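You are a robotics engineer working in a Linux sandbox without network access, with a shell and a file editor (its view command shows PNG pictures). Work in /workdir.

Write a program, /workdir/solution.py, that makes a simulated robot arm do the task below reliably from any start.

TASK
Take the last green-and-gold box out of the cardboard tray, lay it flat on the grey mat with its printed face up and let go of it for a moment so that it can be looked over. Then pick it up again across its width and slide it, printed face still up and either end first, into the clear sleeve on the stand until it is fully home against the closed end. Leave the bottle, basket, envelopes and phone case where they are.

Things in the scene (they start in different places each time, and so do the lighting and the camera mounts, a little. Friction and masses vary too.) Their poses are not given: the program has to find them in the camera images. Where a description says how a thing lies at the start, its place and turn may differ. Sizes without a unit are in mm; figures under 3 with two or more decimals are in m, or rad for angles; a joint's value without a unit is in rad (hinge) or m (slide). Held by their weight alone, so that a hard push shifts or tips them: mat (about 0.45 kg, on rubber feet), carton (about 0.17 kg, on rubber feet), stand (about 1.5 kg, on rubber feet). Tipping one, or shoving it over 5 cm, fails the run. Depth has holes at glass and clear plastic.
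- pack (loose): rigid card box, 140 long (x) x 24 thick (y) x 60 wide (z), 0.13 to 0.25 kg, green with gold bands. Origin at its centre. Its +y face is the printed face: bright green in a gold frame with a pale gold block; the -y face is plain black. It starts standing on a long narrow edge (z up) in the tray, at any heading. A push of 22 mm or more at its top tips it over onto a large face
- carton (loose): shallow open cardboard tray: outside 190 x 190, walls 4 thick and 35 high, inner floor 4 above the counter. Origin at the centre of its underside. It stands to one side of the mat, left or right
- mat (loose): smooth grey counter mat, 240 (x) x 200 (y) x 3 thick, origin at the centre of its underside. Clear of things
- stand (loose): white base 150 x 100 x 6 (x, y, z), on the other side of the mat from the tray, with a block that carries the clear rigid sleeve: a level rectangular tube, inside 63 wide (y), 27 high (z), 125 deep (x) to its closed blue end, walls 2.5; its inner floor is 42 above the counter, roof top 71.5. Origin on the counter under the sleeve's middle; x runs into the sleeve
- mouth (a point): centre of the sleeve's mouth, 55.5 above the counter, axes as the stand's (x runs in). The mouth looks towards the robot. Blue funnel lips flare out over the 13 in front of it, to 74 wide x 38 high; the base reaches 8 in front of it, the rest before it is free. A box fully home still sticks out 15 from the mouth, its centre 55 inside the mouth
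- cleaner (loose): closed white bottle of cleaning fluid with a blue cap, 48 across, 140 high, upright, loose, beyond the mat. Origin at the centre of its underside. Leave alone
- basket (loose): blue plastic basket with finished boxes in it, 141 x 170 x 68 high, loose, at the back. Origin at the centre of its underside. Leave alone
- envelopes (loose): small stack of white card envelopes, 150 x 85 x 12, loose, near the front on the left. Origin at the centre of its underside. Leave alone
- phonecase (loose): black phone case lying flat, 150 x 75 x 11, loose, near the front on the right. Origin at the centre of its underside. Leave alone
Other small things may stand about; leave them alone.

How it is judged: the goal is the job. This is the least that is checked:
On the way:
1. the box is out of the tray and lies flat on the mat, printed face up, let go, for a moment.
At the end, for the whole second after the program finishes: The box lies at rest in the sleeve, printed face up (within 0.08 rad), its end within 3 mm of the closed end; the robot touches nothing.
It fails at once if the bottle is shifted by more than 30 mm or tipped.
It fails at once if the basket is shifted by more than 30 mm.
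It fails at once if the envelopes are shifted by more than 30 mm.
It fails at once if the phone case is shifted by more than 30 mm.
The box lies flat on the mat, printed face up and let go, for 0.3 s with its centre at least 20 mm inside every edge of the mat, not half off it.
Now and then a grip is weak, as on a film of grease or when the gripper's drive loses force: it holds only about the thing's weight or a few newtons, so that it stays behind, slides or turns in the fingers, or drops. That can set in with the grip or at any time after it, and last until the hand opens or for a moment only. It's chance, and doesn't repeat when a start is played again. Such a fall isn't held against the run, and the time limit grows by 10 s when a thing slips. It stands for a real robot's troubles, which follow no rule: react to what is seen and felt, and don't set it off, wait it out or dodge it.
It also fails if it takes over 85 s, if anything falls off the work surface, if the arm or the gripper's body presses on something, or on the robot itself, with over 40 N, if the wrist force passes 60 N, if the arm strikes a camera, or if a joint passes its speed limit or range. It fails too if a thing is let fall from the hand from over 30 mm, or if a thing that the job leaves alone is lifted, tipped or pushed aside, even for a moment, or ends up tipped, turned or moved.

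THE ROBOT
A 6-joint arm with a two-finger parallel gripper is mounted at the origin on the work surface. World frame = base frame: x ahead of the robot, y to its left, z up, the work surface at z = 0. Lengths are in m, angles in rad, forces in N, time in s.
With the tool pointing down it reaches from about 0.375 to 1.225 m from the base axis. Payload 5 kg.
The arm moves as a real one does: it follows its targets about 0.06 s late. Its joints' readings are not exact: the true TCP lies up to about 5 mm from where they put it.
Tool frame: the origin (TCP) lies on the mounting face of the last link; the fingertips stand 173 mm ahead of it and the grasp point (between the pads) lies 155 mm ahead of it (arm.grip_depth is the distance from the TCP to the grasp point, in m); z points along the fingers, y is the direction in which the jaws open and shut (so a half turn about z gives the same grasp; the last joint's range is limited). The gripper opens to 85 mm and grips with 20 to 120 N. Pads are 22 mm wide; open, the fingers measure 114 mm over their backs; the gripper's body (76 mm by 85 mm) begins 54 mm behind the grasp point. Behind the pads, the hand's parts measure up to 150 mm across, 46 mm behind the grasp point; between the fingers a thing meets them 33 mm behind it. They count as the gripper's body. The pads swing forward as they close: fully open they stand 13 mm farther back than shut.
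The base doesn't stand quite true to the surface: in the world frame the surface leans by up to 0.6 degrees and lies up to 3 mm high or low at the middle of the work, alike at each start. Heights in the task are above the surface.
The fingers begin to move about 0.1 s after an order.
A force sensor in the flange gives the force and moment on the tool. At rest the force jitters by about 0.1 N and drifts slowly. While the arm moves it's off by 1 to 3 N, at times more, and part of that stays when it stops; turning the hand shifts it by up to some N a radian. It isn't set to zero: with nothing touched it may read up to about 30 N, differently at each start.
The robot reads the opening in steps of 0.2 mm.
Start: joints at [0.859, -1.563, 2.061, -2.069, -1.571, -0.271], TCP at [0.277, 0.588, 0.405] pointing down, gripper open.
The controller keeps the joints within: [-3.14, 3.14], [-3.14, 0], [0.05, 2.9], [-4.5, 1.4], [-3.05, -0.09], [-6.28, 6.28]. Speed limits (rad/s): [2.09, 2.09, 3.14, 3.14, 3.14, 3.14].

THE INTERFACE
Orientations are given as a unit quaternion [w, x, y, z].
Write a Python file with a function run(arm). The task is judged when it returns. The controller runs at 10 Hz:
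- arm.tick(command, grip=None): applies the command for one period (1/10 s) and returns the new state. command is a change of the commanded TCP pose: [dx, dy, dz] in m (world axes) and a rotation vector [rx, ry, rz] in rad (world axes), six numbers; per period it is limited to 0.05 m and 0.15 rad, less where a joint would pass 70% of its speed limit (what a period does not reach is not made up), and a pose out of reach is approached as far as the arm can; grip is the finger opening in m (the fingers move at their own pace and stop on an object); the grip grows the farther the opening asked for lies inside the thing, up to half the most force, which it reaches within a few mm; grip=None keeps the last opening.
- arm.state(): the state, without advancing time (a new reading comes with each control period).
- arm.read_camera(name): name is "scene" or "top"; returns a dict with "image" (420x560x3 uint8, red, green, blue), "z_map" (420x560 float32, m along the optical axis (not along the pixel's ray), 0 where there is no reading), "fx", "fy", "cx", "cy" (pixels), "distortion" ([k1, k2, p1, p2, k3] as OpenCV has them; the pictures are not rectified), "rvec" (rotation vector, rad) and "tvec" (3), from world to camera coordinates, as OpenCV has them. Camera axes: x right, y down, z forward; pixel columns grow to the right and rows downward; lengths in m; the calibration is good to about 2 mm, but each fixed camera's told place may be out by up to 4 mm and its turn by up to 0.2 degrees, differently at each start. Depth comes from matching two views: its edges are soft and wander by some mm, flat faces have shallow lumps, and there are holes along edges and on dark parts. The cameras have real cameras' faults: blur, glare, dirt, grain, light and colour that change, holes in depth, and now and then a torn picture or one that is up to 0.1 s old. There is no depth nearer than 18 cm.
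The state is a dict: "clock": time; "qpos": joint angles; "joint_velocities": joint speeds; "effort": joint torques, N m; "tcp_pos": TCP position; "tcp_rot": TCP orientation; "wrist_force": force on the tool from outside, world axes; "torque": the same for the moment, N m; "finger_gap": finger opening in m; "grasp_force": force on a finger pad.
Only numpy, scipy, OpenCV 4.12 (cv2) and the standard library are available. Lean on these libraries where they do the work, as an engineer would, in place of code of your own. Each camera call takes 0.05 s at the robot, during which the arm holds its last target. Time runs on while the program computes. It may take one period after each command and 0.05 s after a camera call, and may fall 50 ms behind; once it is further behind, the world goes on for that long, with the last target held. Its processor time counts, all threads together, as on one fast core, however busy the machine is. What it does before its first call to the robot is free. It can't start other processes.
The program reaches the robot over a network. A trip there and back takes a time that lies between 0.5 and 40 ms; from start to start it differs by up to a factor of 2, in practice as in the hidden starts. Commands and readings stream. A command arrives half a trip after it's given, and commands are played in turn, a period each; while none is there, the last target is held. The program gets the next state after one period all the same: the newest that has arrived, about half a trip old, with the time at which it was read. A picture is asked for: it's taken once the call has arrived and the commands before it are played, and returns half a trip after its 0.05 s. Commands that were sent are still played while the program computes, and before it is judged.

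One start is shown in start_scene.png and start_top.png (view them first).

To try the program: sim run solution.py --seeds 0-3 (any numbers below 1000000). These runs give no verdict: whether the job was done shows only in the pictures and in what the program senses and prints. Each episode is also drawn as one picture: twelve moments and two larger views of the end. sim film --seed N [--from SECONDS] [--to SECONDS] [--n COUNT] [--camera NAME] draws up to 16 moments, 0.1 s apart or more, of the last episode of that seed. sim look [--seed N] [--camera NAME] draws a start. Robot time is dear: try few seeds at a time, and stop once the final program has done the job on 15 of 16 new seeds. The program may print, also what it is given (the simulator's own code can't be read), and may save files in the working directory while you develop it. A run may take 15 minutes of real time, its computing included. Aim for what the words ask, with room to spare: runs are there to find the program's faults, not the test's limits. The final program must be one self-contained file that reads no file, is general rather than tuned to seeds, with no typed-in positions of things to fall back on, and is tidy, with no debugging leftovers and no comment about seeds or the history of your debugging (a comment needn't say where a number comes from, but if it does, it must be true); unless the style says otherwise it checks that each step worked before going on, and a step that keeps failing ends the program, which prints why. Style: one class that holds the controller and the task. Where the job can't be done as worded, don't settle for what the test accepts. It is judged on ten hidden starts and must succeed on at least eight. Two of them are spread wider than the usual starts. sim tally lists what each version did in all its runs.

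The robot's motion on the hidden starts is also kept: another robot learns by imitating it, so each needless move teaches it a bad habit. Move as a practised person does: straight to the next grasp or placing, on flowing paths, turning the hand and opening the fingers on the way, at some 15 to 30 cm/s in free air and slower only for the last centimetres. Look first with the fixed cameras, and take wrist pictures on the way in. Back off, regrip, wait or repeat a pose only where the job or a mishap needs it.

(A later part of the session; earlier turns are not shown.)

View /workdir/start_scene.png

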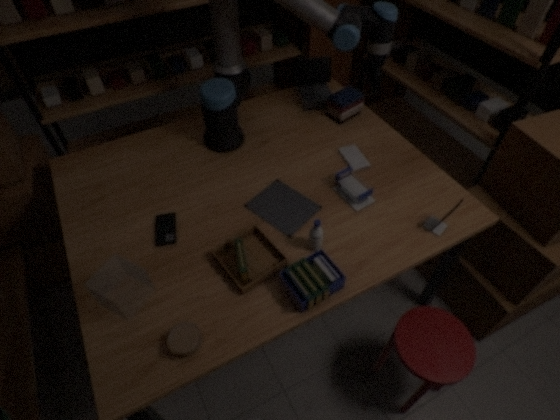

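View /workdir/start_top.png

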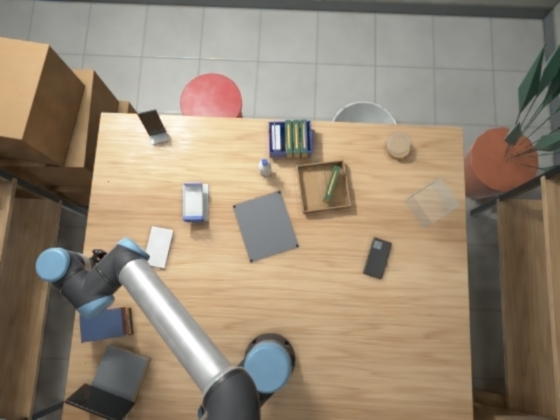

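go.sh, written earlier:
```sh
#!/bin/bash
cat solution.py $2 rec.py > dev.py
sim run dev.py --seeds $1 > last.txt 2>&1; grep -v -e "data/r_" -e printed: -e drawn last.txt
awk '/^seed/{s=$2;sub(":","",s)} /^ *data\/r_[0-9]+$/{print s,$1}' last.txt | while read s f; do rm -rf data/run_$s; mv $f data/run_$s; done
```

```bash
cd /workdir && cat go.sh && ./go.sh 106 2>&1 | tail -20; cat fin1.txt | head -60
```

```bash
cd /workdir && wc -l solution.py && cat solution.py | head -520
```

```bash
cd /workdir && sed -n '521,1100p' solution.py
```

```text
#!/bin/bash
cat solution.py $2 rec.py > dev.py
sim run dev.py --seeds $1 > last.txt 2>&1; grep -v -e "data/r_" -e printed: -e drawn last.txt
awk '/^seed/{s=$2;sub(":","",s)} /^ *data\/r_[0-9]+$/{print s,$1}' last.txt | while read s f; do rm -rf data/run_$s; mv $f data/run_$s; done
seed 106: ran (22.56 s, 0.64 s of it while the program computed)
  peaks (forces smoothed over 0.04 s; joint_speed as a share of its limit): {'wrist_N': 9.11, 'joint_speed': 0.42}
    The box is home in the sleeve.
1 run
seed 100: ran (22.66 s, 0.61 s of it while the program computed)
  peaks (forces smoothed over 0.04 s; joint_speed as a share of its limit): {'wrist_N': 18.61, 'joint_speed': 0.32}
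  printed:
    The box is home in the sleeve.
seed 101: ran (22.72 s, 0.46 s of it while the program computed)
  peaks (forces smoothed over 0.04 s; joint_speed as a share of its limit): {'wrist_N': 13.05, 'joint_speed': 0.56}
  printed:
    The box is home in the sleeve.
seed 102: ran (25.1 s, 0.98 s of it while the program computed)
  peaks (forces smoothed over 0.04 s; joint_speed as a share of its limit): {'wrist_N': 10.33, 'joint_speed': 0.49}
  printed:
    The box is home in the sleeve.
seed 103: ran (22.63 s, 0.66 s of it while the program computed)
  peaks (forces smoothed over 0.04 s; joint_speed as a share of its limit): {'wrist_N': 21.46, 'joint_speed': 0.5}
  printed:
    The box is home in the sleeve.
seed 104: ran (23.44 s, 0.68 s of it while the program computed)
  peaks (forces smoothed over 0.04 s; joint_speed as a share of its limit): {'wrist_N': 11.27, 'joint_speed': 0.44}
  printed:
    The box is home in the sleeve.
seed 105: ran (22.79 s, 0.62 s of it while the program computed)
  peaks (forces smoothed over 0.04 s; joint_speed as a share of its limit): {'wrist_N': 13.59, 'joint_speed': 0.54}
  printed:
    The box is home in the sleeve.
seed 106: ran (31.05 s, 0.88 s of it while the program computed)
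  peaks (forces smoothed over 0.04 s; joint_speed as a share of its limit): {'wrist_N': 15.75, 'joint_speed': 0.46}
  printed:
    13.7 s, insert: the box has turned in the fingers.
    The box is home in the sleeve.
seed 107: ran (22.99 s, 0.68 s of it while the program computed)
  peaks (forces smoothed over 0.04 s; joint_speed as a share of its limit): {'wrist_N': 12.72, 'joint_speed': 0.36}
  printed:
    The box is home in the sleeve.
seed 100 drawn, picture: /workdir/pics/film_61_100.png
seed 101 drawn, picture: /workdir/pics/film_61_101.png
seed 102 drawn, picture: /workdir/pics/film_61_102.png
seed 103 drawn, picture: /workdir/pics/film_61_103.png
seed 104 drawn, picture: /workdir/pics/film_61_104.png
seed 105 drawn, picture: /workdir/pics/film_61_105.png
seed 106 drawn, picture: /workdir/pics/film_61_106.png
seed 107 drawn, picture: /workdir/pics/film_61_107.png
8 run
```

```text
1156 solution.py
"""Lay the box from the tray on the mat, printed face up, then slide it home into the sleeve.

Things are found by matching their outlines on maps of the table made from both cameras, and
are then pinned down by fitting a drawing of their faces to the pictures.

The box is gripped across its thickness, stood on the mat leaning past its tipping point and
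let down by the opening fingers.  It is then gripped across its width near its rear end, slid
into the sleeve as far as the fingers allow, and pushed home with the fingertips.

Units are m, rad, N and s.  A pose is a 4 x 4 matrix.  The hand's pose has the tool's axes and
its origin at the shut fingertips.
"""
from collections import Counter
from itertools import product
from types import SimpleNamespace

import cv2
import numpy as np
from scipy.interpolate import BSpline
from scipy.ndimage import binary_dilation
from scipy.optimize import least_squares
from scipy.spatial import cKDTree
from scipy.spatial.transform import Rotation

cv2.setNumThreads(1)

X, Y, Z = np.eye(3)

# The things.
LENGTH, THICKNESS, WIDTH = BOX = np.array([0.140, 0.024, 0.060])
MAT = np.array([0.240, 0.200, 0.003])
TRAY, TRAY_WALL, TRAY_FLOOR = 0.190, 0.035, 0.004
MOUTH = np.array([-0.0625, 0.0, 0.0555])    # in the stand's frame
SLEEVE, LIPS = 0.125, 0.013                 # how far they reach behind and before the mouth

# The robot.
PERIOD = 0.1
FINGERTIPS = 0.173                          # ahead of the TCP
SENSOR = 0.273                              # behind the fingertips: moments are read about it
PAD = 0.022
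WIDE_OPEN = 0.085
SHOULDER_HEIGHT, WRIST_OFFSET, WRIST_LINK, FLANGE_LINK = 0.181, 0.174, 0.120, 0.117
TIGHTEST_FOLD = 0.21                        # least distance from shoulder to wrist

# How the job is done.
CRUISE = 0.28                               # speed in free air
MARGIN = 0.018                              # kept from other things in free air
HOVER = 0.018                               # the box is lowered by feel from this height
TIP_OVER = np.radians(36)                   # the box's lean when it is let down
LEAN = np.radians(13)                       # of the hand, so that the top camera sees the box
REAR_GRIP = 0.040                           # behind the box's centre
STAND_OFF = 0.022                           # of the box from the lips, for the last look
STALL = 4.5                                 # N along the sleeve; the stand slides at about 7
TRIES = 4                                   # of each step

# The map of the table: rows run along x and columns along y.
CELL = 0.004
GRID = np.stack(np.meshgrid(np.arange(0.2, 1.1, CELL), np.arange(-0.7, 0.7, CELL),
                            indexing="ij"), axis=-1)
WOOD = np.float32([1.0, 0.82, 0.62])        # pictures are balanced to give the table this colour
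# Brightness counts for less than hue when faces are fitted, because shadows have edges too.
OPPONENT = np.float32([[0.25, 0.25, 0.25], [0.7, 0.0, -0.7], [-0.5, 1.0, -0.5]])


# -------------------------------------------------------------------------------- geometry

def pose(position=(0, 0, 0), turn=(0, 0, 0)):
    """A pose from a position and a rotation vector or matrix."""
    matrix = np.eye(4)
    matrix[:3, :3] = turn if np.ndim(turn) == 2 else cv2.Rodrigues(np.array(turn, float))[0]
    matrix[:3, 3] = position
    return matrix


def pose_xy(position, x, y):
    return pose(position, np.column_stack([x, y, np.cross(x, y)]))


def apply(frame, points):
    return np.asarray(points) @ frame[:3, :3].T + frame[:3, 3]


def within(frame, points):
    return (np.asarray(points) - frame[:3, 3]) @ frame[:3, :3]


def moved(frame, shift=(0, 0, 0), turn=(0, 0, 0), about=None):
    """The pose turned about a point (its origin by default) and shifted, in world axes."""
    about = frame[:3, 3] if about is None else about
    return pose(about + shift, turn) @ pose(-about) @ frame


def turn_between(start, end):
    return Rotation.from_matrix(end[:3, :3] @ start[:3, :3].T).as_rotvec()


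def unit(vector):
    return vector / np.linalg.norm(vector)


def beyond(value, band):
    return value - np.clip(value, -band, band)


def quad(centre, u, v):
    """Corners of a face with half sides u and v, seen from the side that u x v points to."""
    return np.array([centre - u - v, centre + u - v, centre + u + v, centre - u + v])


def cuboid(size, centre=(0, 0, 0)):
    """Faces in the order +x, -x, +y, -y, +z, -z."""
    half = np.diag(size) / 2
    return [quad(centre + side * half[i], half[(i + 1) % 3], side * half[(i + 2) % 3])
            for i in range(3) for side in (1, -1)]


def lattice(xs, ys, zs):
    return np.array(list(product(xs, ys, zs)))


def make_model(layers, blur=1.2, by_hue=False):
    """Layers of faces, each hiding those before it, and the pictures' blur in pixels."""
    return SimpleNamespace(faces=np.concatenate(layers), sizes=[len(layer) for layer in layers],
                           blur=blur, by_hue=by_hue)


def box_model():
    """Both large faces get the print, either way round: the pictures show which is true."""
    def printed(length, width, centres):
        return [quad(side * THICKNESS / 2 * Y + centre * X, length / 2 * X, -side * width / 2 * Z)
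                for side in (1, -1) for centre in centres]

    stripes = [quad(side * WIDTH / 2 * Z, 0.05 * X, side * 0.004 * Y) for side in (1, -1)]
    frame, panel = printed(0.127, 0.047, [0]), printed(0.118, 0.041, [0])
    gold, dark = printed(0.051, 0.028, [0.026, -0.026]), printed(0.032, 0.015, [0.033, -0.033])
    return make_model([cuboid(BOX), stripes + frame, panel, gold, dark])


def stand_model():
    """Its white parts are full of shadows, so it is fitted by hue, which is more blurred."""
    def rim(x, y, z):
        return MOUTH + np.array([[x, -y, -z], [x, y, -z], [x, y, z], [x, -y, z]])

    inner, outer = rim(0, 0.035, 0.0145), rim(-0.012, 0.0372, 0.0205)
    lips = [np.array([inner[i], outer[i], outer[i - 1], inner[i - 1]]) for i in range(4)]
    base = [quad(np.array([0.0045, 0, 0.006]), 0.075 * X, 0.05 * Y)]
    block = cuboid([0.121, 0.067, 0.046], [-0.001, 0, 0.029])
    end = cuboid([0.0035, 0.064, 0.025], [0.064, 0, 0.0585])
    return make_model([base, block, end, lips, [lip[::-1] for lip in lips]], 1.75, by_hue=True)


BOX_MODEL = box_model()
# Its faces on the +y and the -y side: rim, frame, panel, two gold blocks, two dark blocks.
PRINT = {1: [2, 8, 10, 12, 13, 16, 17], -1: [3, 9, 11, 14, 15, 18, 19]}
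STAND_MODEL = stand_model()
MAT_MODEL = make_model([[quad(MAT[2] * Z, MAT[0] / 2 * X, MAT[1] / 2 * Y)]])
CORNERS = lattice(*np.outer(BOX, [-0.5, 0.5]))
HALF_TURN = pose(turn=np.pi * Z)

# Shapes for keeping clear, as rows of a ball's centre and radius.
BOX_BALLS = np.c_[lattice(np.linspace(-0.058, 0.058, 5), [0], [-0.018, 0.018]), np.full(10, 0.016)]


def hand_balls(gap):
    half = gap / 2
    finger = np.array([[0, half + 0.006, -0.014, 0.013], [0, half + 0.012, -0.038, 0.018],
                       [0, half / 4 + 0.038, -0.072, 0.027]])
    body = [[0, 0, -0.085, 0.036]] + [[0, 0, -back, 0.05] for back in (0.12, 0.16, 0.2, 0.25)]
    return np.vstack([finger, finger * [1, -1, 1, 1], body])


def carried(frame, balls):
    return np.c_[apply(frame, balls[:, :3]), balls[:, 3]]


def fold(hand):
    """Distance from the shoulder to the first wrist joint."""
    wrist = apply(hand, -(FINGERTIPS + FLANGE_LINK) * Z)
    pan = (np.arctan2(wrist[1], wrist[0])
           - np.arcsin(min(WRIST_OFFSET / np.hypot(*wrist[:2]), 1)))
    sideways = np.array([-np.sin(pan), np.cos(pan), 0])
    return np.linalg.norm(wrist - WRIST_OFFSET * sideways - SHOULDER_HEIGHT * Z
                          - WRIST_LINK * unit(np.cross(hand[:3, 2], sideways)))


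def curve(start, via, goal, turning, count):
    """Poses along a spline; the hand turns over the given shares of its length."""
    control = np.array([start[:3, 3], *via, goal[:3, 3]])
    degree = min(3, len(control) - 1)
    knots = np.r_[[0] * degree, np.linspace(0, 1, len(control) - degree + 1), [1] * degree]
    points = BSpline(knots, control, degree)(np.linspace(0, 1, count))
    distance = np.r_[0, np.cumsum(np.linalg.norm(np.diff(points, axis=0), axis=1) + 1e-7)]
    share = np.interp(distance / distance[-1], turning, (0, 1))
    turns = np.outer(share ** 2 * (3 - 2 * share), turn_between(start, goal))
    return SimpleNamespace(points=points, distance=distance, turns=turns)


# -------------------------------------------------------------------------------- cameras

def make_camera(frame):
    """Calibration and viewing rays.  'shift' is added to what the camera sees."""
    matrix = np.array([[frame["fx"], 0, frame["cx"]], [0, frame["fy"], frame["cy"]], [0, 0, 1]])
    distortion = np.asarray(frame["distortion"], float)
    rotation = Rotation.from_rotvec(frame["rvec"]).as_matrix()
    rows, columns = frame["z_map"].shape
    pixels = np.float32(np.dstack(np.meshgrid(range(columns), range(rows))))
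    flat = cv2.undistortPoints(pixels.reshape(-1, 1, 2), matrix, distortion)
    rays = cv2.convertPointsToHomogeneous(flat).reshape(rows, columns, 3) @ np.float32(rotation)
    return SimpleNamespace(matrix=matrix, distortion=distortion, rays=rays, rotation=rotation,
                           origin=-rotation.T @ frame["tvec"], shift=np.zeros(3),
                           shifts=None,     # at the mat and at the stand
                           table=None,      # pixels that show the bare table
                           backdrop=None,   # the scene without the box
                           blocked=False)   # pixels behind tall things


def project(camera, points):
    local = (points - camera.shift - camera.origin) @ camera.rotation.T
    flat = local[..., :2] / local[..., 2:]
    k1, k2, _, _, k3 = camera.distortion
    r2 = flat[..., :1] ** 2 + flat[..., 1:] ** 2
    flat = flat * (1 + r2 * (k1 + r2 * (k2 + r2 * k3)))
    return np.float32(flat * np.diag(camera.matrix)[:2] + camera.matrix[:2, 2])


def make_view(camera, frames, balls):
    """Merge pictures of a still scene.  Pixels of the arm and of the balls count as hidden."""
    images = np.array([frame["image"] for frame in frames])
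    depths = np.array([frame["z_map"] for frame in frames])
    count = (depths > 0).sum(0, dtype=np.float32)
    depth = depths.sum(0) / np.where(count > 0, count, np.float32(np.nan))
    points = camera.rays * depth[..., None] + np.float32(camera.origin + camera.shift)
    heights = points[..., 2]
    if camera.table is None:
        camera.table = np.flatnonzero((abs(heights) < 0.025) & (points[..., 0] > 0.25)
                                      & (abs(points[..., 1]) < 0.6))[::7]
    table = camera.table[abs(heights.flat[camera.table]) < 0.03]
    heights -= np.median(heights.flat[table])
    gain = WOOD / np.median(images.reshape(len(frames), -1, 3)[:, table].mean(0), axis=0)
    hidden = np.uint8((heights > 0.2) | camera.blocked)
    for ball in balls:
        size = ball[3] * camera.matrix[0, 0] / np.linalg.norm(ball[:3] - camera.origin)
        centre = np.int32(np.rint(project(camera, ball[:3])))
        cv2.circle(hidden, centre.tolist(), round(size), 1, -1)
    return SimpleNamespace(camera=camera, images=images, gain=np.float32(gain), points=points,
                           heights=heights, hidden=hidden > 0)


def colours(view):
    return view.images.mean(0, dtype=np.float32) * view.gain


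def on_map(camera, picture, height):
    """The picture laid on the map, true for things at the given height."""
    pixels = project(camera, np.dstack([GRID, np.full(GRID.shape[:2], height)]))
    return cv2.remap(np.float32(picture), pixels, None, cv2.INTER_LINEAR)


def hue_map(views, hue, height):
    """How clearly each cell is "green", "blue" or "grey", from 0 to 1."""
    maps = []
    for view in views:
        smooth = cv2.GaussianBlur(on_map(view.camera, colours(view), height), (0, 0), 0.8)
        red, green, blue = cv2.split(smooth / (smooth.mean(-1, keepdims=True) + 0.1))
        maps.append({"green": (green - np.maximum(red, blue)) * 5 + 0.5,
                     "blue": (blue - np.maximum(red, green)) * 4 - 0.5,
                     "grey": (blue - red) * 3 + 1.1}[hue])
    return np.clip(maps, 0, 1).mean(0)


def height_map(view):
    """The height of each cell, nan where the camera does not see it."""
    points = view.points[(view.heights > -0.05) & ~binary_dilation(view.hidden, iterations=4)]
    cells = np.rint((points[:, :2] - GRID[0, 0]) / CELL).astype(int)
    inside = ((cells >= 0) & (cells < GRID.shape[:2])).all(1)
    tops = np.full(GRID.shape[:2], -1, np.float32)
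    np.maximum.at(tops, tuple(cells[inside].T), points[inside, 2])
    tops = np.where(tops > -1, tops, cv2.dilate(tops, np.ones((2, 2))))
    return np.where(tops > -1, tops, np.nan)


def merged(maps):
    """The mean of the maps that have a reading, 0 where none has."""
    return np.nansum(maps, axis=0) / np.maximum(np.isfinite(maps).sum(0), 1)


def footprint(frame, length, width):
    """The cells under a rectangle on the table."""
    along = unit(frame[:2, 0])
    offsets = GRID - frame[:2, 3]
    return (abs(offsets @ along) < length / 2) & (abs(offsets @ [-along[1], along[0]]) < width / 2)


# -------------------------------------------------------------------------------- finding things

def match(terms, headings, near=None, reach=0.0):
    """Best place and heading of a template on the map, as (score, pose on the table).

    A term is (map, [(weight, length, width, offset along), ...]); it scores the weighted sum
    of the map's means over those rectangles.
    """
    rectangles = np.array([rectangle for _, shapes in terms for rectangle in shapes])
    radius = int(np.hypot(rectangles[:, 1] / 2 + abs(rectangles[:, 3]),
                          rectangles[:, 2] / 2).max() / CELL) + 1
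    rows, columns = np.mgrid[-radius:radius + 1, -radius:radius + 1] * CELL
    allowed = np.ones(GRID.shape[:2], bool)
    if near is not None:
        allowed = np.linalg.norm(GRID - near[:2], axis=-1) < reach
    window = tuple(slice(max(cells.min() - radius, 0), cells.max() + radius)
                   for cells in np.nonzero(allowed))
    best = (-np.inf, None)
    for heading in headings:
        along = rows * np.cos(heading) + columns * np.sin(heading)
        across = columns * np.cos(heading) - rows * np.sin(heading)
        score = np.where(allowed[window], 0, -np.inf)
        for evidence, shapes in terms:
            kernel = 0
            for weight, length, width, offset in shapes:
                inside = (np.clip((length / 2 - abs(along - offset)) / CELL + 0.5, 0, 1)
                          * np.clip((width / 2 - abs(across)) / CELL + 0.5, 0, 1))
                kernel = kernel + weight * inside / inside.sum()
            score += cv2.filter2D(np.float32(evidence[window]), -1, np.float32(kernel),
                                  borderType=cv2.BORDER_CONSTANT)
        cell = np.unravel_index(score.argmax(), score.shape)
        if score[cell] > best[0]:
            best = (score[cell], pose([*GRID[window][cell], 0], heading * Z))
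    return best


def ring(weight, length, width, margin):
    """Template for the mean over a margin around a rectangle."""
    inner, outer = length * width, (length + 2 * margin) * (width + 2 * margin)
    return [(-weight * inner / (outer - inner), length, width, 0),
            (weight * outer / (outer - inner), length + 2 * margin, width + 2 * margin, 0)]


def island(length, width, margin):
    """Template for a rectangle that stands out from its margin."""
    return [(1, length, width, 0)] + ring(-1, length, width, margin)


def draw(camera, model, frame, pixels):
    """The share of each pixel that each face of the model fills: (faces, pixels)."""
    corners = project(camera, apply(frame, model.faces))
    edges = np.roll(corners, -1, axis=1) - corners
    facing = edges[:, 0, 0] * edges[:, 1, 1] < edges[:, 0, 1] * edges[:, 1, 0]
    corners, edges = corners[facing], edges[facing]
    normals = edges[..., ::-1] * np.float32([1, -1]) * (0.8 / model.blur)
    normals /= np.linalg.norm(edges, axis=-1, keepdims=True) + 1e-6
    steps = np.tanh(normals @ pixels.T - (normals * corners).sum(-1, keepdims=True)) / 2
    shares = np.zeros((len(facing), len(pixels)), np.float32)
    shares[facing] = (np.maximum(steps[:, 0] + steps[:, 2], 0)
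                      * np.maximum(steps[:, 1] + steps[:, 3], 0))
    first = 0
    for size in model.sizes:
        shares[:first] *= np.maximum(1 - shares[first:first + size].sum(0), 0)
        first += size
    return shares


def make_patches(views, model, frames, margin):
    """For each camera that sees it, the pixels on and around a model in any of these poses."""
    corners = np.concatenate([apply(frame, model.faces).reshape(-1, 3) for frame in frames])
    patches = []
    for view in views:
        mask = np.zeros(view.hidden.shape, np.uint8)
        outline = np.int32(np.rint(cv2.convexHull(project(view.camera, corners))))
        if len(model.faces) > 1:
            cv2.fillConvexPoly(mask, outline, 1)
        cv2.polylines(mask, [outline], True, 1, 2 * margin)
        rows, columns = np.nonzero(mask)
        clear = ~(view.hidden[rows, columns]
                  | (view.heights[rows, columns] > corners[:, 2].max() + 0.03))
        if clear.mean() < 0.3:
            continue
        rows, columns = rows[clear], columns[clear]
        samples = np.float32(view.images[:, rows, columns])
        samples *= samples.mean() / samples.mean((1, 2), keepdims=True)
        values = np.median(samples, axis=0) * view.gain @ OPPONENT.T
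        if model.by_hue:
            values = values[:, 1:] / (values[:, :1] + 0.15)
        pixels = np.float32(np.c_[columns, rows])
        spread = (pixels - pixels.min(0)) / np.maximum(np.ptp(pixels, axis=0), 1) * 3
        hats = np.maximum(1 - abs(spread.T[:, None] - np.arange(4, dtype=np.float32)[:, None]), 0)
        ground = (hats[0][:, None] * hats[1]).reshape(16, -1)
        if view.camera.backdrop is not None:
            ground = np.vstack([ground, view.camera.backdrop[rows, columns].T])
        patches.append(SimpleNamespace(camera=view.camera, pixels=pixels, ground=ground,
                                       values=values, weights=np.ones(len(rows), np.float32)))
    return patches


def explain(patch, shares, values):
    """What is left of the values when faces and background get the colours that suit best."""
    basis = np.vstack([shares, patch.ground * np.maximum(1 - shares.sum(0), 0)]) * patch.weights
    values = (values - values.mean(0)) * patch.weights[:, None]
    colour = np.linalg.solve(basis @ basis.T + 0.02 * np.eye(len(basis)), basis @ values)
    return values - basis.T @ np.float32(colour)


def misfit(patch, model, frame):
    return explain(patch, draw(patch.camera, model, frame, patch.pixels), patch.values)


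def freedoms(shifts=(), turns=()):
    """Ways in which a fit may move a pose, each sized to move its faces by about 1 mm."""
    return np.array([[*(0.001 * axis), 0, 0, 0] for axis in shifts]
                    + [[0, 0, 0, *(0.015 * axis)] for axis in turns])


ON_TABLE = freedoms([X, Y], [Z])
FREE = freedoms([X, Y, Z], [X, Y, Z])


def fit(views, model, frame, ways, margins=(6, 4)):
    """Refine a pose in the given ways, so that the model explains the pictures best."""
    for margin in margins:
        patches = make_patches(views, model, [frame], margin)
        if not patches:
            break
        for patch in patches:
            error = np.linalg.norm(misfit(patch, model, frame), axis=1)
            patch.scale = np.sqrt(np.mean(error ** 2)) + 0.01
            patch.weights = 1 / np.sqrt(1 + (error / (2 * patch.scale)) ** 2)

        # The amounts count from 100, so that the solver's relative steps are of a useful size.
        def varied(amounts, start=frame):
            return moved(start, *np.split((amounts - 100) @ ways, 2))

        def residuals(amounts, patches=patches):
            trial = varied(amounts)
            return np.concatenate([misfit(p, model, trial).ravel() / p.scale for p in patches])

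        frame = varied(least_squares(residuals, np.full(len(ways), 100.0), method="lm",
                                     x_scale=1.0, diff_step=1e-3, xtol=1e-3, ftol=1e-3,
                                     max_nfev=8).x)
    return frame


def support(views, boxes):
    """For each pose of the box, the share of the background's misfit that it explains."""
    patches = make_patches(views, BOX_MODEL, boxes, 4)
    if not patches:
        return np.zeros(len(boxes))
    errors = np.array([[np.mean(misfit(patch, BOX_MODEL, box) ** 2) for patch in patches]
                       for box in [pose(), *boxes]]) + 1e-5
    return 1 - np.exp(np.log(errors[1:] / errors[0]).mean(1))


def print_evidence(views, box):
    """From 1, the box's +y face is the printed one, to -1; 0 when neither face shows.

    Each face that shows is tested for the pattern of a gold and a dark block on green.
    """
    evidence = 0.0
    for patch in make_patches(views, BOX_MODEL, [box], 4):
        shares = draw(patch.camera, BOX_MODEL, box, patch.pixels)
        clearness = np.clip(np.ptp(np.percentile(patch.values[:, 0], [3, 97])) / 0.3, 0.25, 1)
        for side, faces in PRINT.items():
            rim, _, _, *gold, dark, other_dark = shares[faces]
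            patterns = [gold[0] + dark - 0.6 * other_dark, gold[1] + other_dark - 0.6 * dark]
            plain = np.vstack([np.delete(shares, faces, 0), rim, shares[faces[1:]].sum(0)])
            left = explain(patch, plain, np.c_[patch.values[:, :2].mean(1), np.transpose(patterns)])
            size = (left[:, 1:] ** 2).sum(0) + 0.5
            contrast = left[:, 0] @ left[:, 1:] / size / clearness
            best = np.argmax(contrast * np.sqrt(size))
            evidence += side * np.clip(contrast[best] / 0.05 - 1, -1, 1) * min(size[best] / 8, 1)
    return np.clip(evidence, -1, 1)


# -------------------------------------------------------------------------------- the robot

class BoxPacker:
    """The controller and the task.  A step that goes wrong raises RuntimeError."""

    def __init__(self, arm):
        self.arm = arm
        self.state = arm.state()
        self.hand = self.measured_hand()    # as commanded
        self.speed = 0.0
        self.cameras = {}
        self.mat = self.tray = self.stand = None
        self.obstacles = None               # points on the things to keep clear of
        self.bare = None                    # each camera's height map without the box
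        self.box = None                     # where it was last seen; +y is taken to be printed
        self.held = None                    # its pose in the hand
        self.span = 0.0                     # its size between the jaws
        self.picked_at = None               # the hand's pose when it took the box
        self.picked_from = None             # and the box's
        self.shown = False                  # it has lain on the mat, printed face up
        self.home = False

    # ---------------------------------------------------------------- moving

    def measured_hand(self):
        turn = Rotation.from_quat(self.state["tcp_rot"], scalar_first=True).as_matrix()
        return pose(self.state["tcp_pos"], turn) @ pose(FINGERTIPS * Z)

    def step(self, target, grip=None):
        """Command a pose for one period, and see that a held box is still there."""
        shift = apply(target, -FINGERTIPS * Z) - apply(self.hand, -FINGERTIPS * Z)
        self.state = self.arm.tick(np.r_[shift, turn_between(self.hand, target)], grip)
        self.speed = np.linalg.norm(target[:3, 3] - self.hand[:3, 3]) / PERIOD
        self.hand = target
        if self.held is not None:
            self.box = self.hand @ self.held
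            if self.state["finger_gap"] < self.span - 0.0014 and self.state["grasp_force"] < 2:
                self.held = None
                raise RuntimeError("the box slipped out of the fingers")

    def glide(self, goal, via=(), turning=(0, 1), grip=None):
        """Follow a spline, speeding up and slowing down smoothly; stop at a knock."""
        path = curve(self.hand, via, goal, turning, 120)
        gone, left = path.distance, path.distance[-1] - path.distance
        twist = np.linalg.norm(np.gradient(path.turns, gone, axis=0), axis=1)
        speed = np.minimum.reduce([np.full(len(gone), CRUISE), 1.1 / (twist + 1e-6),
                                   np.sqrt(self.speed ** 2 + 2 * 0.7 * gone),
                                   np.sqrt(2 * 0.35 * left)])
        clock = np.r_[0, np.cumsum(2 * np.diff(gone) / (speed[1:] + speed[:-1]))]
        start, force = self.hand, self.state["wrist_force"]
```

```text
        for moment in np.linspace(0, clock[-1], int(np.ceil(clock[-1] / PERIOD)) + 1)[1:]:
            point, turn = np.split(np.array([np.interp(moment, clock, column)
                                             for column in np.c_[path.points, path.turns].T]), 2)
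            before = self.hand
            self.step(moved(start, point - start[:3, 3], turn), grip)
            load = self.state["wrist_force"] - force
            if np.linalg.norm(load) > 15 and load @ (self.hand[:3, 3] - before[:3, 3]) < 0:
                self.step(moved(self.measured_hand(), 0.003 * unit(load)))
                raise RuntimeError("the hand knocked against something")
            force = force + 0.3 * load

    def clearance(self, points, rotations, balls):
        """The least distance of the balls from the obstacles, for each pose of the hand."""
        centres = points[:, None] + np.einsum("nij,kj->nki", rotations, balls[:, :3])
        distance = self.obstacles.query(centres, distance_upper_bound=0.09)[0]
        return np.minimum(distance - balls[:, 3], 2 * MARGIN).min(1)

    def shape(self, gap):
        balls = hand_balls(gap)
        return balls if self.held is None else np.vstack([balls, carried(self.held, BOX_BALLS)])

    def room(self, hand, gap):
        return self.clearance(hand[None, :3, 3], hand[None, :3, :3], hand_balls(gap))[0]

    def strain(self, hand, gap):
        """A cost, in m, for a pose that is close to an obstacle or folds the arm too tightly."""
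        return 20 * (max(MARGIN - self.room(hand, gap), 0)
                     + max(TIGHTEST_FOLD + 0.005 - fold(hand), 0))

    def travel(self, goal, leave, enter, turning=(0.1, 0.85), grip=None):
        """Go by the shortest curve that keeps clear.  Its ends point along 'leave' and 'enter'."""
        first, last = self.hand[:3, 3] + leave, goal[:3, 3] + enter
        aside = unit(np.cross(Z, last - first) + 1e-6 * X)
        balls = self.shape(max(grip or 0, self.state["finger_gap"]))
        best = (np.inf, None)
        for rise, side in product((0, 0.04, 0.09, 0.16), (0, 0.05, -0.05, 0.11, -0.11)):
            detour = rise * Z + side * aside
            via = [first + rise / 2 * Z, (2 * first + last) / 3 + detour,
                   (first + 2 * last) / 3 + detour, last + rise / 2 * Z * (enter[2] > 0)]
            path = curve(self.hand, via, goal, turning, 36)
            if path.distance[-1] >= best[0]:
                continue
            rotations = Rotation.from_rotvec(path.turns).as_matrix() @ self.hand[:3, :3]
            room = self.clearance(path.points, rotations, balls)
            wanted = np.minimum.reduce([np.full(len(room), MARGIN), room[0] + 0.1 * path.distance,
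                                        room[-1] + 0.1 * (path.distance[-1] - path.distance)])
            tightest = min(map(fold, map(pose, path.points[::4], rotations[::4])))
            cost = (path.distance[-1] + 30 * max((wanted - room).max(), 0)
                    + 30 * max(min(TIGHTEST_FOLD, fold(self.hand), fold(goal)) - tightest, 0))
            if cost < best[0]:
                best = (cost, via)
        self.glide(goal, best[1], turning, grip)

    def press(self, direction, distance, slow_from, speeds, limit, grip=None):
        """Move straight, slower towards the end, and stop if the resistance passes the limit.

        Returns the distance at which that happened, or None.
        """
        start, rest = self.hand, self.arm.state()["wrist_force"]
        gone = 0.0
        while gone < distance:
            pace = np.clip(5 * (slow_from - gone), speeds[1], speeds[0])
            gone += PERIOD * min(pace, self.speed + 0.04)
            self.step(moved(start, gone * direction), grip)
            if (rest - self.state["wrist_force"]) @ direction > limit:
                gone = (self.measured_hand()[:3, 3] - start[:3, 3]) @ direction
                self.step(moved(start, (gone - 0.0006) * direction))
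                return gone
        return None

    # ---------------------------------------------------------------- gripping

    def set_gap(self, gap):
        """Let go of what is held; returns when the fingers are one period short of the gap."""
        self.held = None
        for _ in range(10):
            self.step(self.hand, gap)
            if abs(self.state["finger_gap"] - gap) < 0.016:
                return
        raise RuntimeError("the fingers are blocked")

    def close(self, span, squeeze):
        """Grip the box.  The pads swing forward under load, so the hand draws back as it grows."""
        start = self.hand
        for attempt in range(2):
            if attempt:
                print(f"{self.state['clock']:.1f} s: the grip feels weak; gripping again.")
                self.set_gap(span + 0.025)
                self.step(start)
            self.set_gap(span)
            for bite in np.arange(0.001, squeeze + 1e-6, 0.001):
                self.step(moved(self.hand, -0.0004 * self.hand[:3, 2]), span - bite)
            self.step(self.hand)
            firm = self.state["grasp_force"] > min(13e3 * squeeze, 40)
            if firm or self.state["finger_gap"] < span - 0.0018:
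                break
        if abs(self.state["finger_gap"] - span) > 0.004 or self.state["grasp_force"] < 2:
            raise RuntimeError("the fingers did not close on the box")
        self.span, self.picked_at, self.picked_from = span, self.hand, self.box
        self.held = np.linalg.inv(self.hand) @ self.box
        self.centre_held()

    def centre_held(self):
        """Take the box to be where the jaws force it: square to them and midway between them."""
        across = self.held[:3, 1 if self.span == THICKNESS else 2]
        self.held = moved(self.held, -self.held[1, 3] * Y, np.cross(across, Y) * np.sign(across[1]))

    def grasp(self, box, along=0.0, lean=0.0, end=1):
        """The hand's pose to grip the box from above, shifted and leaning away from one end."""
        flat = abs(box[2, 1]) > abs(box[2, 2])
        up = box[:3, 1 if flat else 2]
        up, forward = up * np.sign(up[2]), box[:3, 0] * end
        # Around a lying box the pads end 5 mm above its underside and 5 mm short of their reach.
        tips = 0.005 - THICKNESS / 2 + PAD / 2 * abs(np.sin(lean)) if flat else WIDTH / 2 - 0.018
        hand = pose_xy(box[:3, 3] - along * forward + tips * up, forward, np.cross(forward, up))
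        hand = moved(hand, turn=lean * hand[:3, 1]) @ pose(0.005 * flat * Z)
        return min(hand, hand @ HALF_TURN, key=self.turn_to)

    def turn_to(self, hand):
        return np.linalg.norm(turn_between(self.hand, hand))

    def pick(self, hand, span, squeeze):
        """Go to a grasp, opening the fingers on the way, and grip the box."""
        gap = min(span + 0.036, WIDE_OPEN)
        tight = self.room(hand, gap) < 0.004
        if tight:
            gap = span + 0.016
        goal = hand @ pose(-0.036 * tight * Z)
        distance = np.linalg.norm(goal[:3, 3] - self.hand[:3, 3])
        enter = -min(0.1, 0.6 * distance) * hand[:3, 2]
        if distance < 0.08 and self.turn_to(hand) < 0.3:
            self.glide(goal, [goal[:3, 3] + enter], (0, 0.6), gap)
        else:
            self.travel(goal, 0.03 * Z * (self.hand[2, 3] < 0.1), enter, (0, 0.75), gap)
        if tight and (self.press(hand[:3, 2], 0.036, 0, (0.007, 0.007), 4) or 1) < 0.026:
            raise RuntimeError("the fingers do not get down beside the box")
        self.close(span, squeeze)

    def hover(self, box):
        """Carry the held box to just above a pose."""
        goal = moved(box @ np.linalg.inv(self.held), HOVER * Z)
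        rise = 0.075 if self.in_tray() else 0.03
        self.travel(goal, rise * Z, 0.03 * Z, (0.2, 0.95))

    def set_down(self, sure=True):
        """Lower the hovering box to the mat and let go; slowly if its height is not sure.

        The arm is stiff, so the grip is eased: the pads give way before the force grows large.
        """
        eased = self.span - 0.0003
        if sure:
            self.press(-Z, HOVER + 0.001, HOVER - 0.002, (0.03, 0.01), 3, eased)
        else:
            self.press(-Z, HOVER + 0.01, 0, (0.01, 0.01), 3, eased)
        self.set_gap(WIDE_OPEN)

    # ---------------------------------------------------------------- looking

    def look(self, count=3):
        """Let the arm settle, then take a view with each camera."""
        self.step(self.hand)
        hides = carried(self.hand, hand_balls(self.state["finger_gap"]))
        if self.stand is not None:
            lip = lattice([-0.006], np.linspace(-0.034, 0.034, 8), [0.017]) + MOUTH
            hides = np.vstack([hides, carried(self.stand, np.c_[lip, np.full(8, 0.011)])])
        frames = {name: [self.arm.read_camera(name) for _ in range(count)]
                  for name in ("scene", "top")}
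        self.cameras = self.cameras or {name: make_camera(frames[name][0]) for name in frames}
        if self.box is not None:
            # The cameras agree at the mat and at the mouth; the box's place sets the blend.
            ends = apply(self.box, [0.05 * X, -0.05 * X])
            to_mat, to_mouth = (np.linalg.norm(ends - point, axis=1).min() + 0.001
                                for point in (self.mat[:3, 3], apply(self.stand, MOUTH)))
            for camera in self.cameras.values():
                camera.shift = np.average(camera.shifts, 0, [to_mouth ** 4, to_mat ** 4])
        return [make_view(self.cameras[name], frames[name], hides) for name in frames]

    def survey(self):
        """Find the mat, the stand, the box, the tray and whatever else stands on the table."""
        self.cameras, self.stand = {}, None
        views = self.look(4)
        self.find_mat(views)
        self.find_stand(views)
        maps = np.array([height_map(view) for view in views])
        self.find_standing_box(views, merged(maps))
        under_box = footprint(self.box, LENGTH + 0.03, THICKNESS + 0.036)
        self.bare = np.where(under_box, TRAY_FLOOR, maps)
        self.find_tray(views)
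        self.map_obstacles()
        for view in views:
            self.keep_backdrop(view)

    def find_mat(self, views):
        low = np.mean([on_map(view.camera, ~(abs(view.heights) > 0.025), 0) for view in views], 0)
        score, mat = match([(hue_map(views, "grey", 0) * low, island(*MAT[:2], 0.016))],
                           np.radians(np.arange(0, 180, 7.5)))
        if score < 0.25:
            raise RuntimeError("the mat is not to be seen")
        # The cameras' errors of place are evened out by making them agree about the mat.
        mats = [fit([view], MAT_MODEL, mat, ON_TABLE, (7, 5, 4)) for view in views]
        self.mat = moved(mats[0], (mats[1] - mats[0])[:3, 3] / 2, turn_between(*mats) / 2)
        for view, mat in zip(views, mats):
            view.camera.shift = (self.mat - mat)[:3, 3]
            view.points += np.float32(view.camera.shift)

    def find_stand(self, views):
        """The sleeve is a hole in the depth with blue at both ends."""
        holes = np.minimum(*[on_map(view.camera, np.isnan(view.heights), 0.06) for view in views])
        ends = [(0.5, 0.014, 0.07, -0.069), (0.5, 0.014, 0.07, 0.064), (-1, 0.1, 0.06, 0)]
        score, stand = match([(holes, island(0.11, 0.066, 0.016)),
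                              (hue_map(views, "blue", 0.068), ends)],
                             np.radians(np.arange(-72, 73, 8)), self.mat[:3, 3], 0.6)
        if score < 0.45:
            raise RuntimeError("the sleeve is not to be seen")
        self.stand = fit(views, STAND_MODEL, stand, ON_TABLE)
        for view in views:
            alone = fit([view], STAND_MODEL, self.stand, freedoms([X, Y]), (4,))
            at_mat = view.camera.shift
            view.camera.shifts = [at_mat, at_mat + (self.stand - alone)[:3, 3]]

    def find_standing_box(self, views, heights):
        """It is a green ridge that stands by itself, unlike the boxes in the basket."""
        ridge = np.clip(heights / 0.055, 0, 1) - np.clip((heights - 0.08) / 0.02, 0, 1)
        score, box = match([(ridge + hue_map(views, "green", 0.064) / 2,
                             island(LENGTH, THICKNESS, 0.024))],
                           np.radians(np.arange(0, 180, 7.5)), self.mat[:3, 3], 0.6)
        if score < 0.35:
            raise RuntimeError("the box is not to be seen")
        self.box = fit(views, BOX_MODEL, moved(box, (TRAY_FLOOR + WIDTH / 2) * Z), ON_TABLE)
        if print_evidence(views, self.box) < 0:
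            self.box = self.box @ HALF_TURN

    def find_tray(self, views):
        """It is a dark square with low walls, around the box."""
        walls = np.clip(merged(self.bare) / 0.025, 0, 1)
        light = np.mean([on_map(view.camera, colours(view)[..., 1], TRAY_WALL / 2)
                         for view in views], 0)
        self.tray = match([(walls, ring(1, TRAY - 0.016, TRAY - 0.016, 0.012)),
                           (-light, island(TRAY, TRAY, 0.012))],
                          np.radians(np.arange(0, 90, 5)), self.box[:3, 3], 0.08)[1]

    def keep_backdrop(self, view):
        """Keep the picture, the box painted out, as the background of later fits."""
        backdrop = cv2.GaussianBlur(colours(view), (0, 0), 0.5)
        blot = np.zeros(view.hidden.shape, np.uint8)
        corners = project(view.camera, apply(self.box, CORNERS * [1.1, 1.6, 1.2]))
        cv2.fillConvexPoly(blot, np.int32(cv2.convexHull(corners)), 1)
        around = cv2.dilate(blot, np.ones((9, 9))) > blot
        backdrop[blot > 0] = np.median(backdrop[around], axis=0)
        view.camera.backdrop = backdrop - WOOD
        tall = (view.heights > 0.095) & ~binary_dilation(view.hidden, iterations=6)
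        view.camera.blocked = binary_dilation(tall, iterations=4)

    def map_obstacles(self):
        """Columns where both cameras see something tall, and the known shapes of tray and stand."""
        heights = cv2.medianBlur(np.float32(np.nan_to_num(np.fmin(*self.bare))), 3)
        heights[footprint(self.stand, 0.19, 0.12) & (heights < 0.09)] = 0
        # Depth rounds off narrow things, so the taller they are the more they are widened.
        tall = np.maximum(*[cv2.dilate(np.where(heights > above, heights * 1.12, 0),
                                       cv2.getStructuringElement(cv2.MORPH_ELLIPSE, (size, size)))
                            for above, size in ((0.045, 3), (0.085, 7))])[::2, ::2]
        points = [np.c_[GRID[::2, ::2][tall > drop + 0.02], tall[tall > drop + 0.02] - drop]
                  for drop in np.arange(0, 0.2, 0.012)]
        side, levels = np.linspace(-TRAY / 2, TRAY / 2, 25), (0.01, 0.022, TRAY_WALL)
        sleeve = lattice(np.linspace(MOUTH[0] - LIPS, 0.07, 16), np.linspace(-0.039, 0.039, 9),
                         np.linspace(0.01, 0.076, 7))
        points += [apply(self.tray, lattice(side, side[[0, -1]], levels)),
                   apply(self.tray, lattice(side[[0, -1]], side, levels)),
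                   apply(self.stand, sleeve)]
        self.obstacles = cKDTree(np.vstack(points))
< truncated lines 271-306 >
....travel(aside, 0.07 * Z - 0.03 * self.hand[:3, 2], np.zeros(3), (0.3, 1))
        views = self.look(4)

        rise = merged([height_map(view) - bare for view, bare in zip(views, self.bare)])
        change = np.mean([on_map(view.camera, ~view.hidden * np.linalg.norm(
            colours(view) - WOOD - view.camera.backdrop, axis=-1), 0.025) for view in views], 0)
        change = np.clip(change / 0.5, 0, 0.5)
        guesses = []                        # each a pose and a bonus for being a level one
        for height, breadth, roll in ((THICKNESS, WIDTH, np.pi / 2), (WIDTH, THICKNESS, 0)):
            evidence = np.clip(rise / height, -0.3, 1) + change
            _, place = match([(evidence, island(LENGTH, breadth, 0.02))],
                             np.radians(np.arange(0, 180, 7.5)), near, 0.25)
            level = place @ pose((self.floor(place[:3, 3]) + height / 2) * Z, roll * X)
            guesses.append((fit(views, BOX_MODEL, level, ON_TABLE), 0.04))
            # It may also lean on the tray's wall or on another thing, by an end or by a side.
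            for tilt in (0.22 * place[:3, 1], 0.55 * place[:3, 0]):
                for side in (1, -1):
                    tilted = moved(level, turn=side * tilt)
                    tilted[2, 3] += (apply(level, CORNERS)[:, 2].min()
                                     - apply(tilted, CORNERS)[:, 2].min())
                    guesses.append((fit(views, BOX_MODEL, tilted, FREE), 0))
        if np.linalg.norm(near - apply(self.stand, MOUTH)) < 0.12:
            boxes = [self.in_line(depth) for depth in np.arange(0.02, SLEEVE + 0.01, 0.008)]
            guesses.append((boxes[np.argmax(support(views, boxes))], 0.04))
        boxes, bonuses = zip(*guesses)
        scores = support(views, boxes)
        if scores.max() < 0.08:
            raise RuntimeError("the box is not to be found")
        self.box = boxes[np.argmax(scores + bonuses)]
        if print_evidence(views, self.box) < 0:
            self.box = self.box @ HALF_TURN

    # ---------------------------------------------------------------- where the box is

    def in_tray(self):
        return abs(within(self.tray, self.box[:3, 3])[:2]).max() < TRAY / 2 + 0.03

    def on_mat(self):
        """It lies level, well inside the mat's edges."""
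        return (abs(self.box[2, 1]) > 0.997
                and (abs(within(self.mat, self.box[:3, 3])[:2]) < MAT[:2] / 2 - 0.035).all())

    def floor(self, point):
        """The height of the level surface under a point."""
        if abs(within(self.tray, point)[:2]).max() < TRAY / 2:
            return TRAY_FLOOR
        return MAT[2] * (abs(within(self.mat, point)[:2]) < MAT[:2] / 2).all()

    def depth(self, box):
        """How far the box's front is inside the mouth."""
        return within(self.stand, box[:3, 3])[0] - MOUTH[0] + LENGTH / 2

    def in_line(self, depth, end=1):
        """The box's pose on the sleeve's axis with its front this far inside the mouth."""
        return self.stand @ pose_xy(MOUTH + (depth - LENGTH / 2) * X, end * X, Z)

    def at_sleeve(self):
        """It is on the sleeve's axis, and past the edge of the lips."""
        offset = within(self.stand, self.box[:3, 3]) - MOUTH
        return (abs(offset[1:]).max() < 0.016
                and -LIPS - 0.005 < self.depth(self.box) < SLEEVE + 0.02)

    def front_end(self, box):
        return 1 if box[:3, 0] @ self.stand[:3, 0] > 0 else -1

    # ---------------------------------------------------------------- planning

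    def rear_grasp(self, box):
        """The grasp for the sleeve, leaning as far as the arm's reach allows there and here."""
        options = []
        for end in (1, -1):
            ready = self.in_line(-LIPS - STAND_OFF, end)
            for lean in LEAN * np.linspace(1, -0.5, 7):
                hand = self.grasp(box, REAR_GRIP, lean, end)
                if min(fold(hand), fold(self.grasp(ready, REAR_GRIP, lean, end))) > TIGHTEST_FOLD:
                    break
            options.append((0.1 * np.linalg.norm(turn_between(box, ready))
                            + self.strain(hand, WIDE_OPEN) / 10, hand))
        return min(options, key=lambda option: option[0])[1]

    def free_grasp(self):
        """A grasp from above, as near the box's middle as things around it allow."""
        return self.grasp(self.box, min((0, 0.015, -0.015, 0.035, -0.035), key=lambda along: (
            3 * abs(along) + self.strain(self.grasp(self.box, along), 0.07))))

    def best_spot(self, headings, hands, face=1):
        """Where on the mat to lay the box: near its middle, with room for the poses hands(box)."""
        options = []
        for heading, offset in product(headings, lattice(np.linspace(-0.06, 0.06, 9),
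                                                         np.linspace(-0.045, 0.045, 7), [0])):
            box = pose_xy(apply(self.mat, offset + (MAT[2] + THICKNESS / 2) * Z), heading, face * Z)
            overhang = (abs(within(self.mat, apply(box, CORNERS))[:, :2]) - MAT[:2] / 2).max()
            if overhang < -0.005:
                options.append((np.linalg.norm(offset) + 3 * max(overhang + 0.02, 0), box))
        best = (np.inf, None)
        for cost, box in sorted(options, key=lambda option: option[0]):
            if cost < best[0]:
                poses = hands(box)
                cost += (0.1 * self.turn_to(poses[0]) + self.strain(poses[0], WIDE_OPEN)
                         + sum(self.strain(hand, WIDE_OPEN) for hand in poses[1:]) / 3)
                best = min(best, (cost, box), key=lambda option: option[0])
        return best[1]

    def leaning(self, lying):
        """The pose from which the box, held by its top edge, falls to lie like this."""
        fall = lying[:3, 2] * np.sign(-self.held[2, 2])
        pivot = lying[:3, 3] - WIDTH / 2 * fall - THICKNESS / 2 * Z
        return moved(lying, turn=(np.pi / 2 - TIP_OVER) * np.cross(fall, Z), about=pivot)

    def plan_lay(self):
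        """Where the held box shall lie: in line with the sleeve, ready to be taken again."""
        return self.best_spot([self.stand[:3, 0], -self.stand[:3, 0]], lambda box: [
            self.leaning(box) @ np.linalg.inv(self.held),
            self.grasp(box, REAR_GRIP, LEAN, self.front_end(box))])

    # ---------------------------------------------------------------- the task

    def lay_flat(self):
        """Take the box standing on its edge to the mat and let it down printed face up."""
        self.pick(self.free_grasp(), THICKNESS, 0.002)
        lying = self.plan_lay()
        self.hover(self.leaning(lying))
        views = self.look()
        seen = fit(views, BOX_MODEL, self.box, freedoms([X, Y]), (7, 4))
        slid = fit(views, BOX_MODEL, seen, freedoms([X, Y, Z], [self.hand[:3, 1]]), (5,))
        sag = apply(seen, CORNERS)[:, 2].min() - apply(slid, CORNERS)[:, 2].min()
        if print_evidence(views, seen) < -0.2:
            self.held = self.held @ HALF_TURN
            lying = self.plan_lay()
            goal = moved(self.leaning(lying) @ np.linalg.inv(self.held), HOVER * Z)
            self.travel(goal, 0.01 * Z, 0.01 * Z, (0, 1))
        self.set_down(sure=sag < 0.005)
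        self.rise_over(lying)

    def rise_over(self, lying):
        """Draw back from the box just laid down to above its next grasp, and look it over."""
        above = self.rear_grasp(lying) @ pose(-0.055 * Z)
        self.travel(above, -0.03 * self.hand[:3, 2], 0.005 * Z, (0.1, 1))
        self.see_lying(lying)

    def move_to_mat(self):
        """Bring a box that fell on a large face to the mat, the same face up."""
        self.pick(self.free_grasp(), WIDTH, 0.003)
        face = np.sign(self.box[2, 1])
        heading = self.stand[:3, 0] if face > 0 else self.mat[:3, 1]
        lying = self.best_spot([heading, -heading], lambda box: [
            box @ np.linalg.inv(self.held),
            self.grasp(box, REAR_GRIP, LEAN, self.front_end(box))], face)
        self.hover(lying)
        self.set_down(sure=False)
        if face > 0:
            self.rise_over(lying)
        else:
            self.box = lying

    def turn_over(self):
        """Turn the box end over end: stand it up, change to its other face and lay it down."""
        lean, along = np.pi / 4, LENGTH / 2 - 0.026
        grasps = {end: self.grasp(self.box, along, lean, end) for end in (1, -1)}
        end = min(grasps, key=lambda end: self.strain(grasps[end], WIDE_OPEN))
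        self.pick(grasps[end], WIDTH, 0.003)
        # The box in the hand now, and once the hand has swung over its end to the other face.
        first = self.held
        second = HALF_TURN @ np.linalg.inv(pose(turn=np.pi * X) @ np.linalg.inv(first))

        def upright(lying):
            centre = lying[:3, 3] + (LENGTH - THICKNESS) / 2 * Z
            return pose_xy(centre, -end * Z, end * lying[:3, 0])

        headings = [side * self.mat[:3, axis] for side in (1, -1) for axis in (0, 1)]
        lying = self.best_spot(headings, lambda box: [upright(box) @ np.linalg.inv(first),
                                                      upright(box) @ np.linalg.inv(second)]
                               + [box @ np.linalg.inv(second)] * 3)
        self.swing(upright(lying), (0.15, 1))
        self.set_down(sure=False)
        self.box = self.hand @ first
        self.glide(self.box @ np.linalg.inv(second), [self.hand[:3, 3] + 0.005 * Z])
        self.close(WIDTH, 0.003)
        self.swing(lying, (0.05, 0.75))
        self.set_down(sure=False)
        self.rise_over(lying)

    def swing(self, box, turning):
        """Lift the held box by its end and turn it, well off the mat, to hover over a pose."""
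        goal = moved(box @ np.linalg.inv(self.held), HOVER * Z)
        self.travel(goal, (LENGTH - self.hand[2, 3]) * Z, (LENGTH + 0.01 - goal[2, 3]) * Z, turning)

    def insert(self):
        """Take the lying box by its rear and slide it into the sleeve as far as the fingers go."""
        self.pick(self.rear_grasp(self.box), WIDTH, 0.004)
        end = np.sign((self.box - self.hand)[:3, 3] @ self.box[:3, 0])
        ready = self.in_line(-LIPS - STAND_OFF, end)
        self.travel(ready @ np.linalg.inv(self.held), (0.075 if self.in_tray() else 0.04) * Z,
                    -0.025 * self.stand[:3, 0], (0.1, 0.8))
        self.check_level()
        self.slide_in()
        if not self.see_in_sleeve():
            raise RuntimeError("the box is not in the sleeve")
        self.held = np.linalg.inv(self.hand) @ self.box
        if self.depth(self.box) < 0.035:
            raise RuntimeError("the box slid back in the fingers")

    def check_level(self):
        """Before the mouth, see how the box sits in the hand."""
        views = self.look()
        across, pads = self.stand[:3, 1], apply(self.hand, -0.012 * Z)
        level = fit(views, BOX_MODEL, self.box, freedoms([X, Y]), (7, 4))
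        guesses = [moved(level, turn=droop * across, about=pads)
                   for droop in np.arange(0, 0.65, 0.08)]
        free = fit(views, BOX_MODEL, guesses[np.argmax(support(views, guesses))],
                   freedoms([X, Y, Z], [across]), (6,))
        front = LENGTH / 2 * self.front_end(level) * X
        sag = (apply(level, front) - apply(free, front))[2]
        scores = support(views, [level, free])
        turned = abs(sag) > 0.007 and scores[1] > scores[0] + 0.05
        self.box = free if turned else level
        self.held = np.linalg.inv(self.hand) @ self.box
        if turned or print_evidence(views, level) < 0:
            raise RuntimeError("the box has turned in the fingers")

    def slide_in(self):
        """Advance along the sleeve, giving way to its walls, until the fingers near the lips."""
        axes = self.stand[:3, :3]
        aside = -within(self.stand, self.box[:3, 3])[1]
        last = (self.box - self.hand)[:3, 3] @ axes[:, 0] + LENGTH / 2 - LIPS - PAD / 2 - 0.011
        rest = self.state = self.arm.state()
        stalled = snags = 0
        while (depth := self.depth(self.box)) < last - 1e-4:
            force = (self.state["wrist_force"] - rest["wrist_force"]) @ axes
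            moment = (self.state["torque"] - rest["torque"]) @ axes
            # The moment gives the level forces with much less noise than the force reading.
            middle = apply(self.stand, MOUTH + depth / 2 * X)
            lever = (middle - apply(self.hand, -SENSOR * Z)) @ axes
            drag = -(force[0] + (moment[1] + lever[0] * force[2]) / lever[2]) / 2
            side = -moment[0] / lever[2]
            twist = moment[2] - lever[0] * side
            stalled = stalled + 1 if drag > 0.85 * STALL else max(stalled - 1, 0)
            if stalled > 5:
                if depth > 0.045:       # deep enough to be let go, which frees it
                    return
                snags += 1
                if snags > 3 or depth > 0.02:
                    raise RuntimeError("the box is blocked in the sleeve")
                # Caught on the lips: draw back, and step away from the side that the twist shows.
                nudge = -np.sign(twist) * Y if abs(twist) > 0.07 else -snags * (-1) ** snags * Z
                self.glide(moved(self.hand, axes @ (0.004 * nudge - 0.012 * X)))
                stalled = 0
                continue
            pace = np.interp(depth, [-LIPS - 0.016, -LIPS - 0.004, 0.004, 0.02, last - 0.015, last],
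                             [0.06, 0.025, 0.025, 0.075, 0.075, 0.025])
            pace = min(pace * np.interp(drag, [STALL / 2, STALL], [1, 0]), self.speed + 0.03)
            sidestep, aside = np.clip(aside, -0.004, 0.004), beyond(aside, 0.004)
            shift = [min(pace * PERIOD, last - depth),
                     sidestep + np.clip(0.0003 * beyond(side, 0.4), -0.001, 0.001),
                     np.clip(0.0002 * beyond(force[2], 1.2), -0.001, 0.001)]
            yaw = np.clip(0.03 * beyond(twist, 0.05), -0.004, 0.004) * (depth > 0.012)
            self.step(moved(self.hand, axes @ shift, yaw * Z, middle))

    def push_home(self):
        """Let go, bring the fingertips behind the box and push until it meets the closed end."""
        axis, depth, run_up = self.stand[:3, 0], self.depth(self.box), 0.012
        behind = self.grasp(self.in_line(0), 0, LEAN)
        behind[:3, 3] = apply(self.stand, MOUTH + [depth - LENGTH - PAD / 2 - run_up, 0, -0.006])
        if self.held is not None:
            behind[:3, 3] += within(self.stand, self.hand[:3, 3])[1] * self.stand[:3, 1]
            self.set_gap(WIDTH + 0.018)
            self.glide(behind)
            self.set_gap(0.036)
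        else:
            self.travel(behind, 0.01 * Z, 0.04 * Z - 0.04 * axis, grip=0.036)
        left = SLEEVE - depth + run_up
        gone = self.press(axis, left + 0.02, left - 0.003, (0.07, 0.018), STALL + 0.5)
        self.glide(moved(self.hand, 0.03 * Z - 0.04 * axis), [self.hand[:3, 3] - 0.025 * axis])
        self.box = self.in_line(SLEEVE)
        if not self.see_in_sleeve():
```

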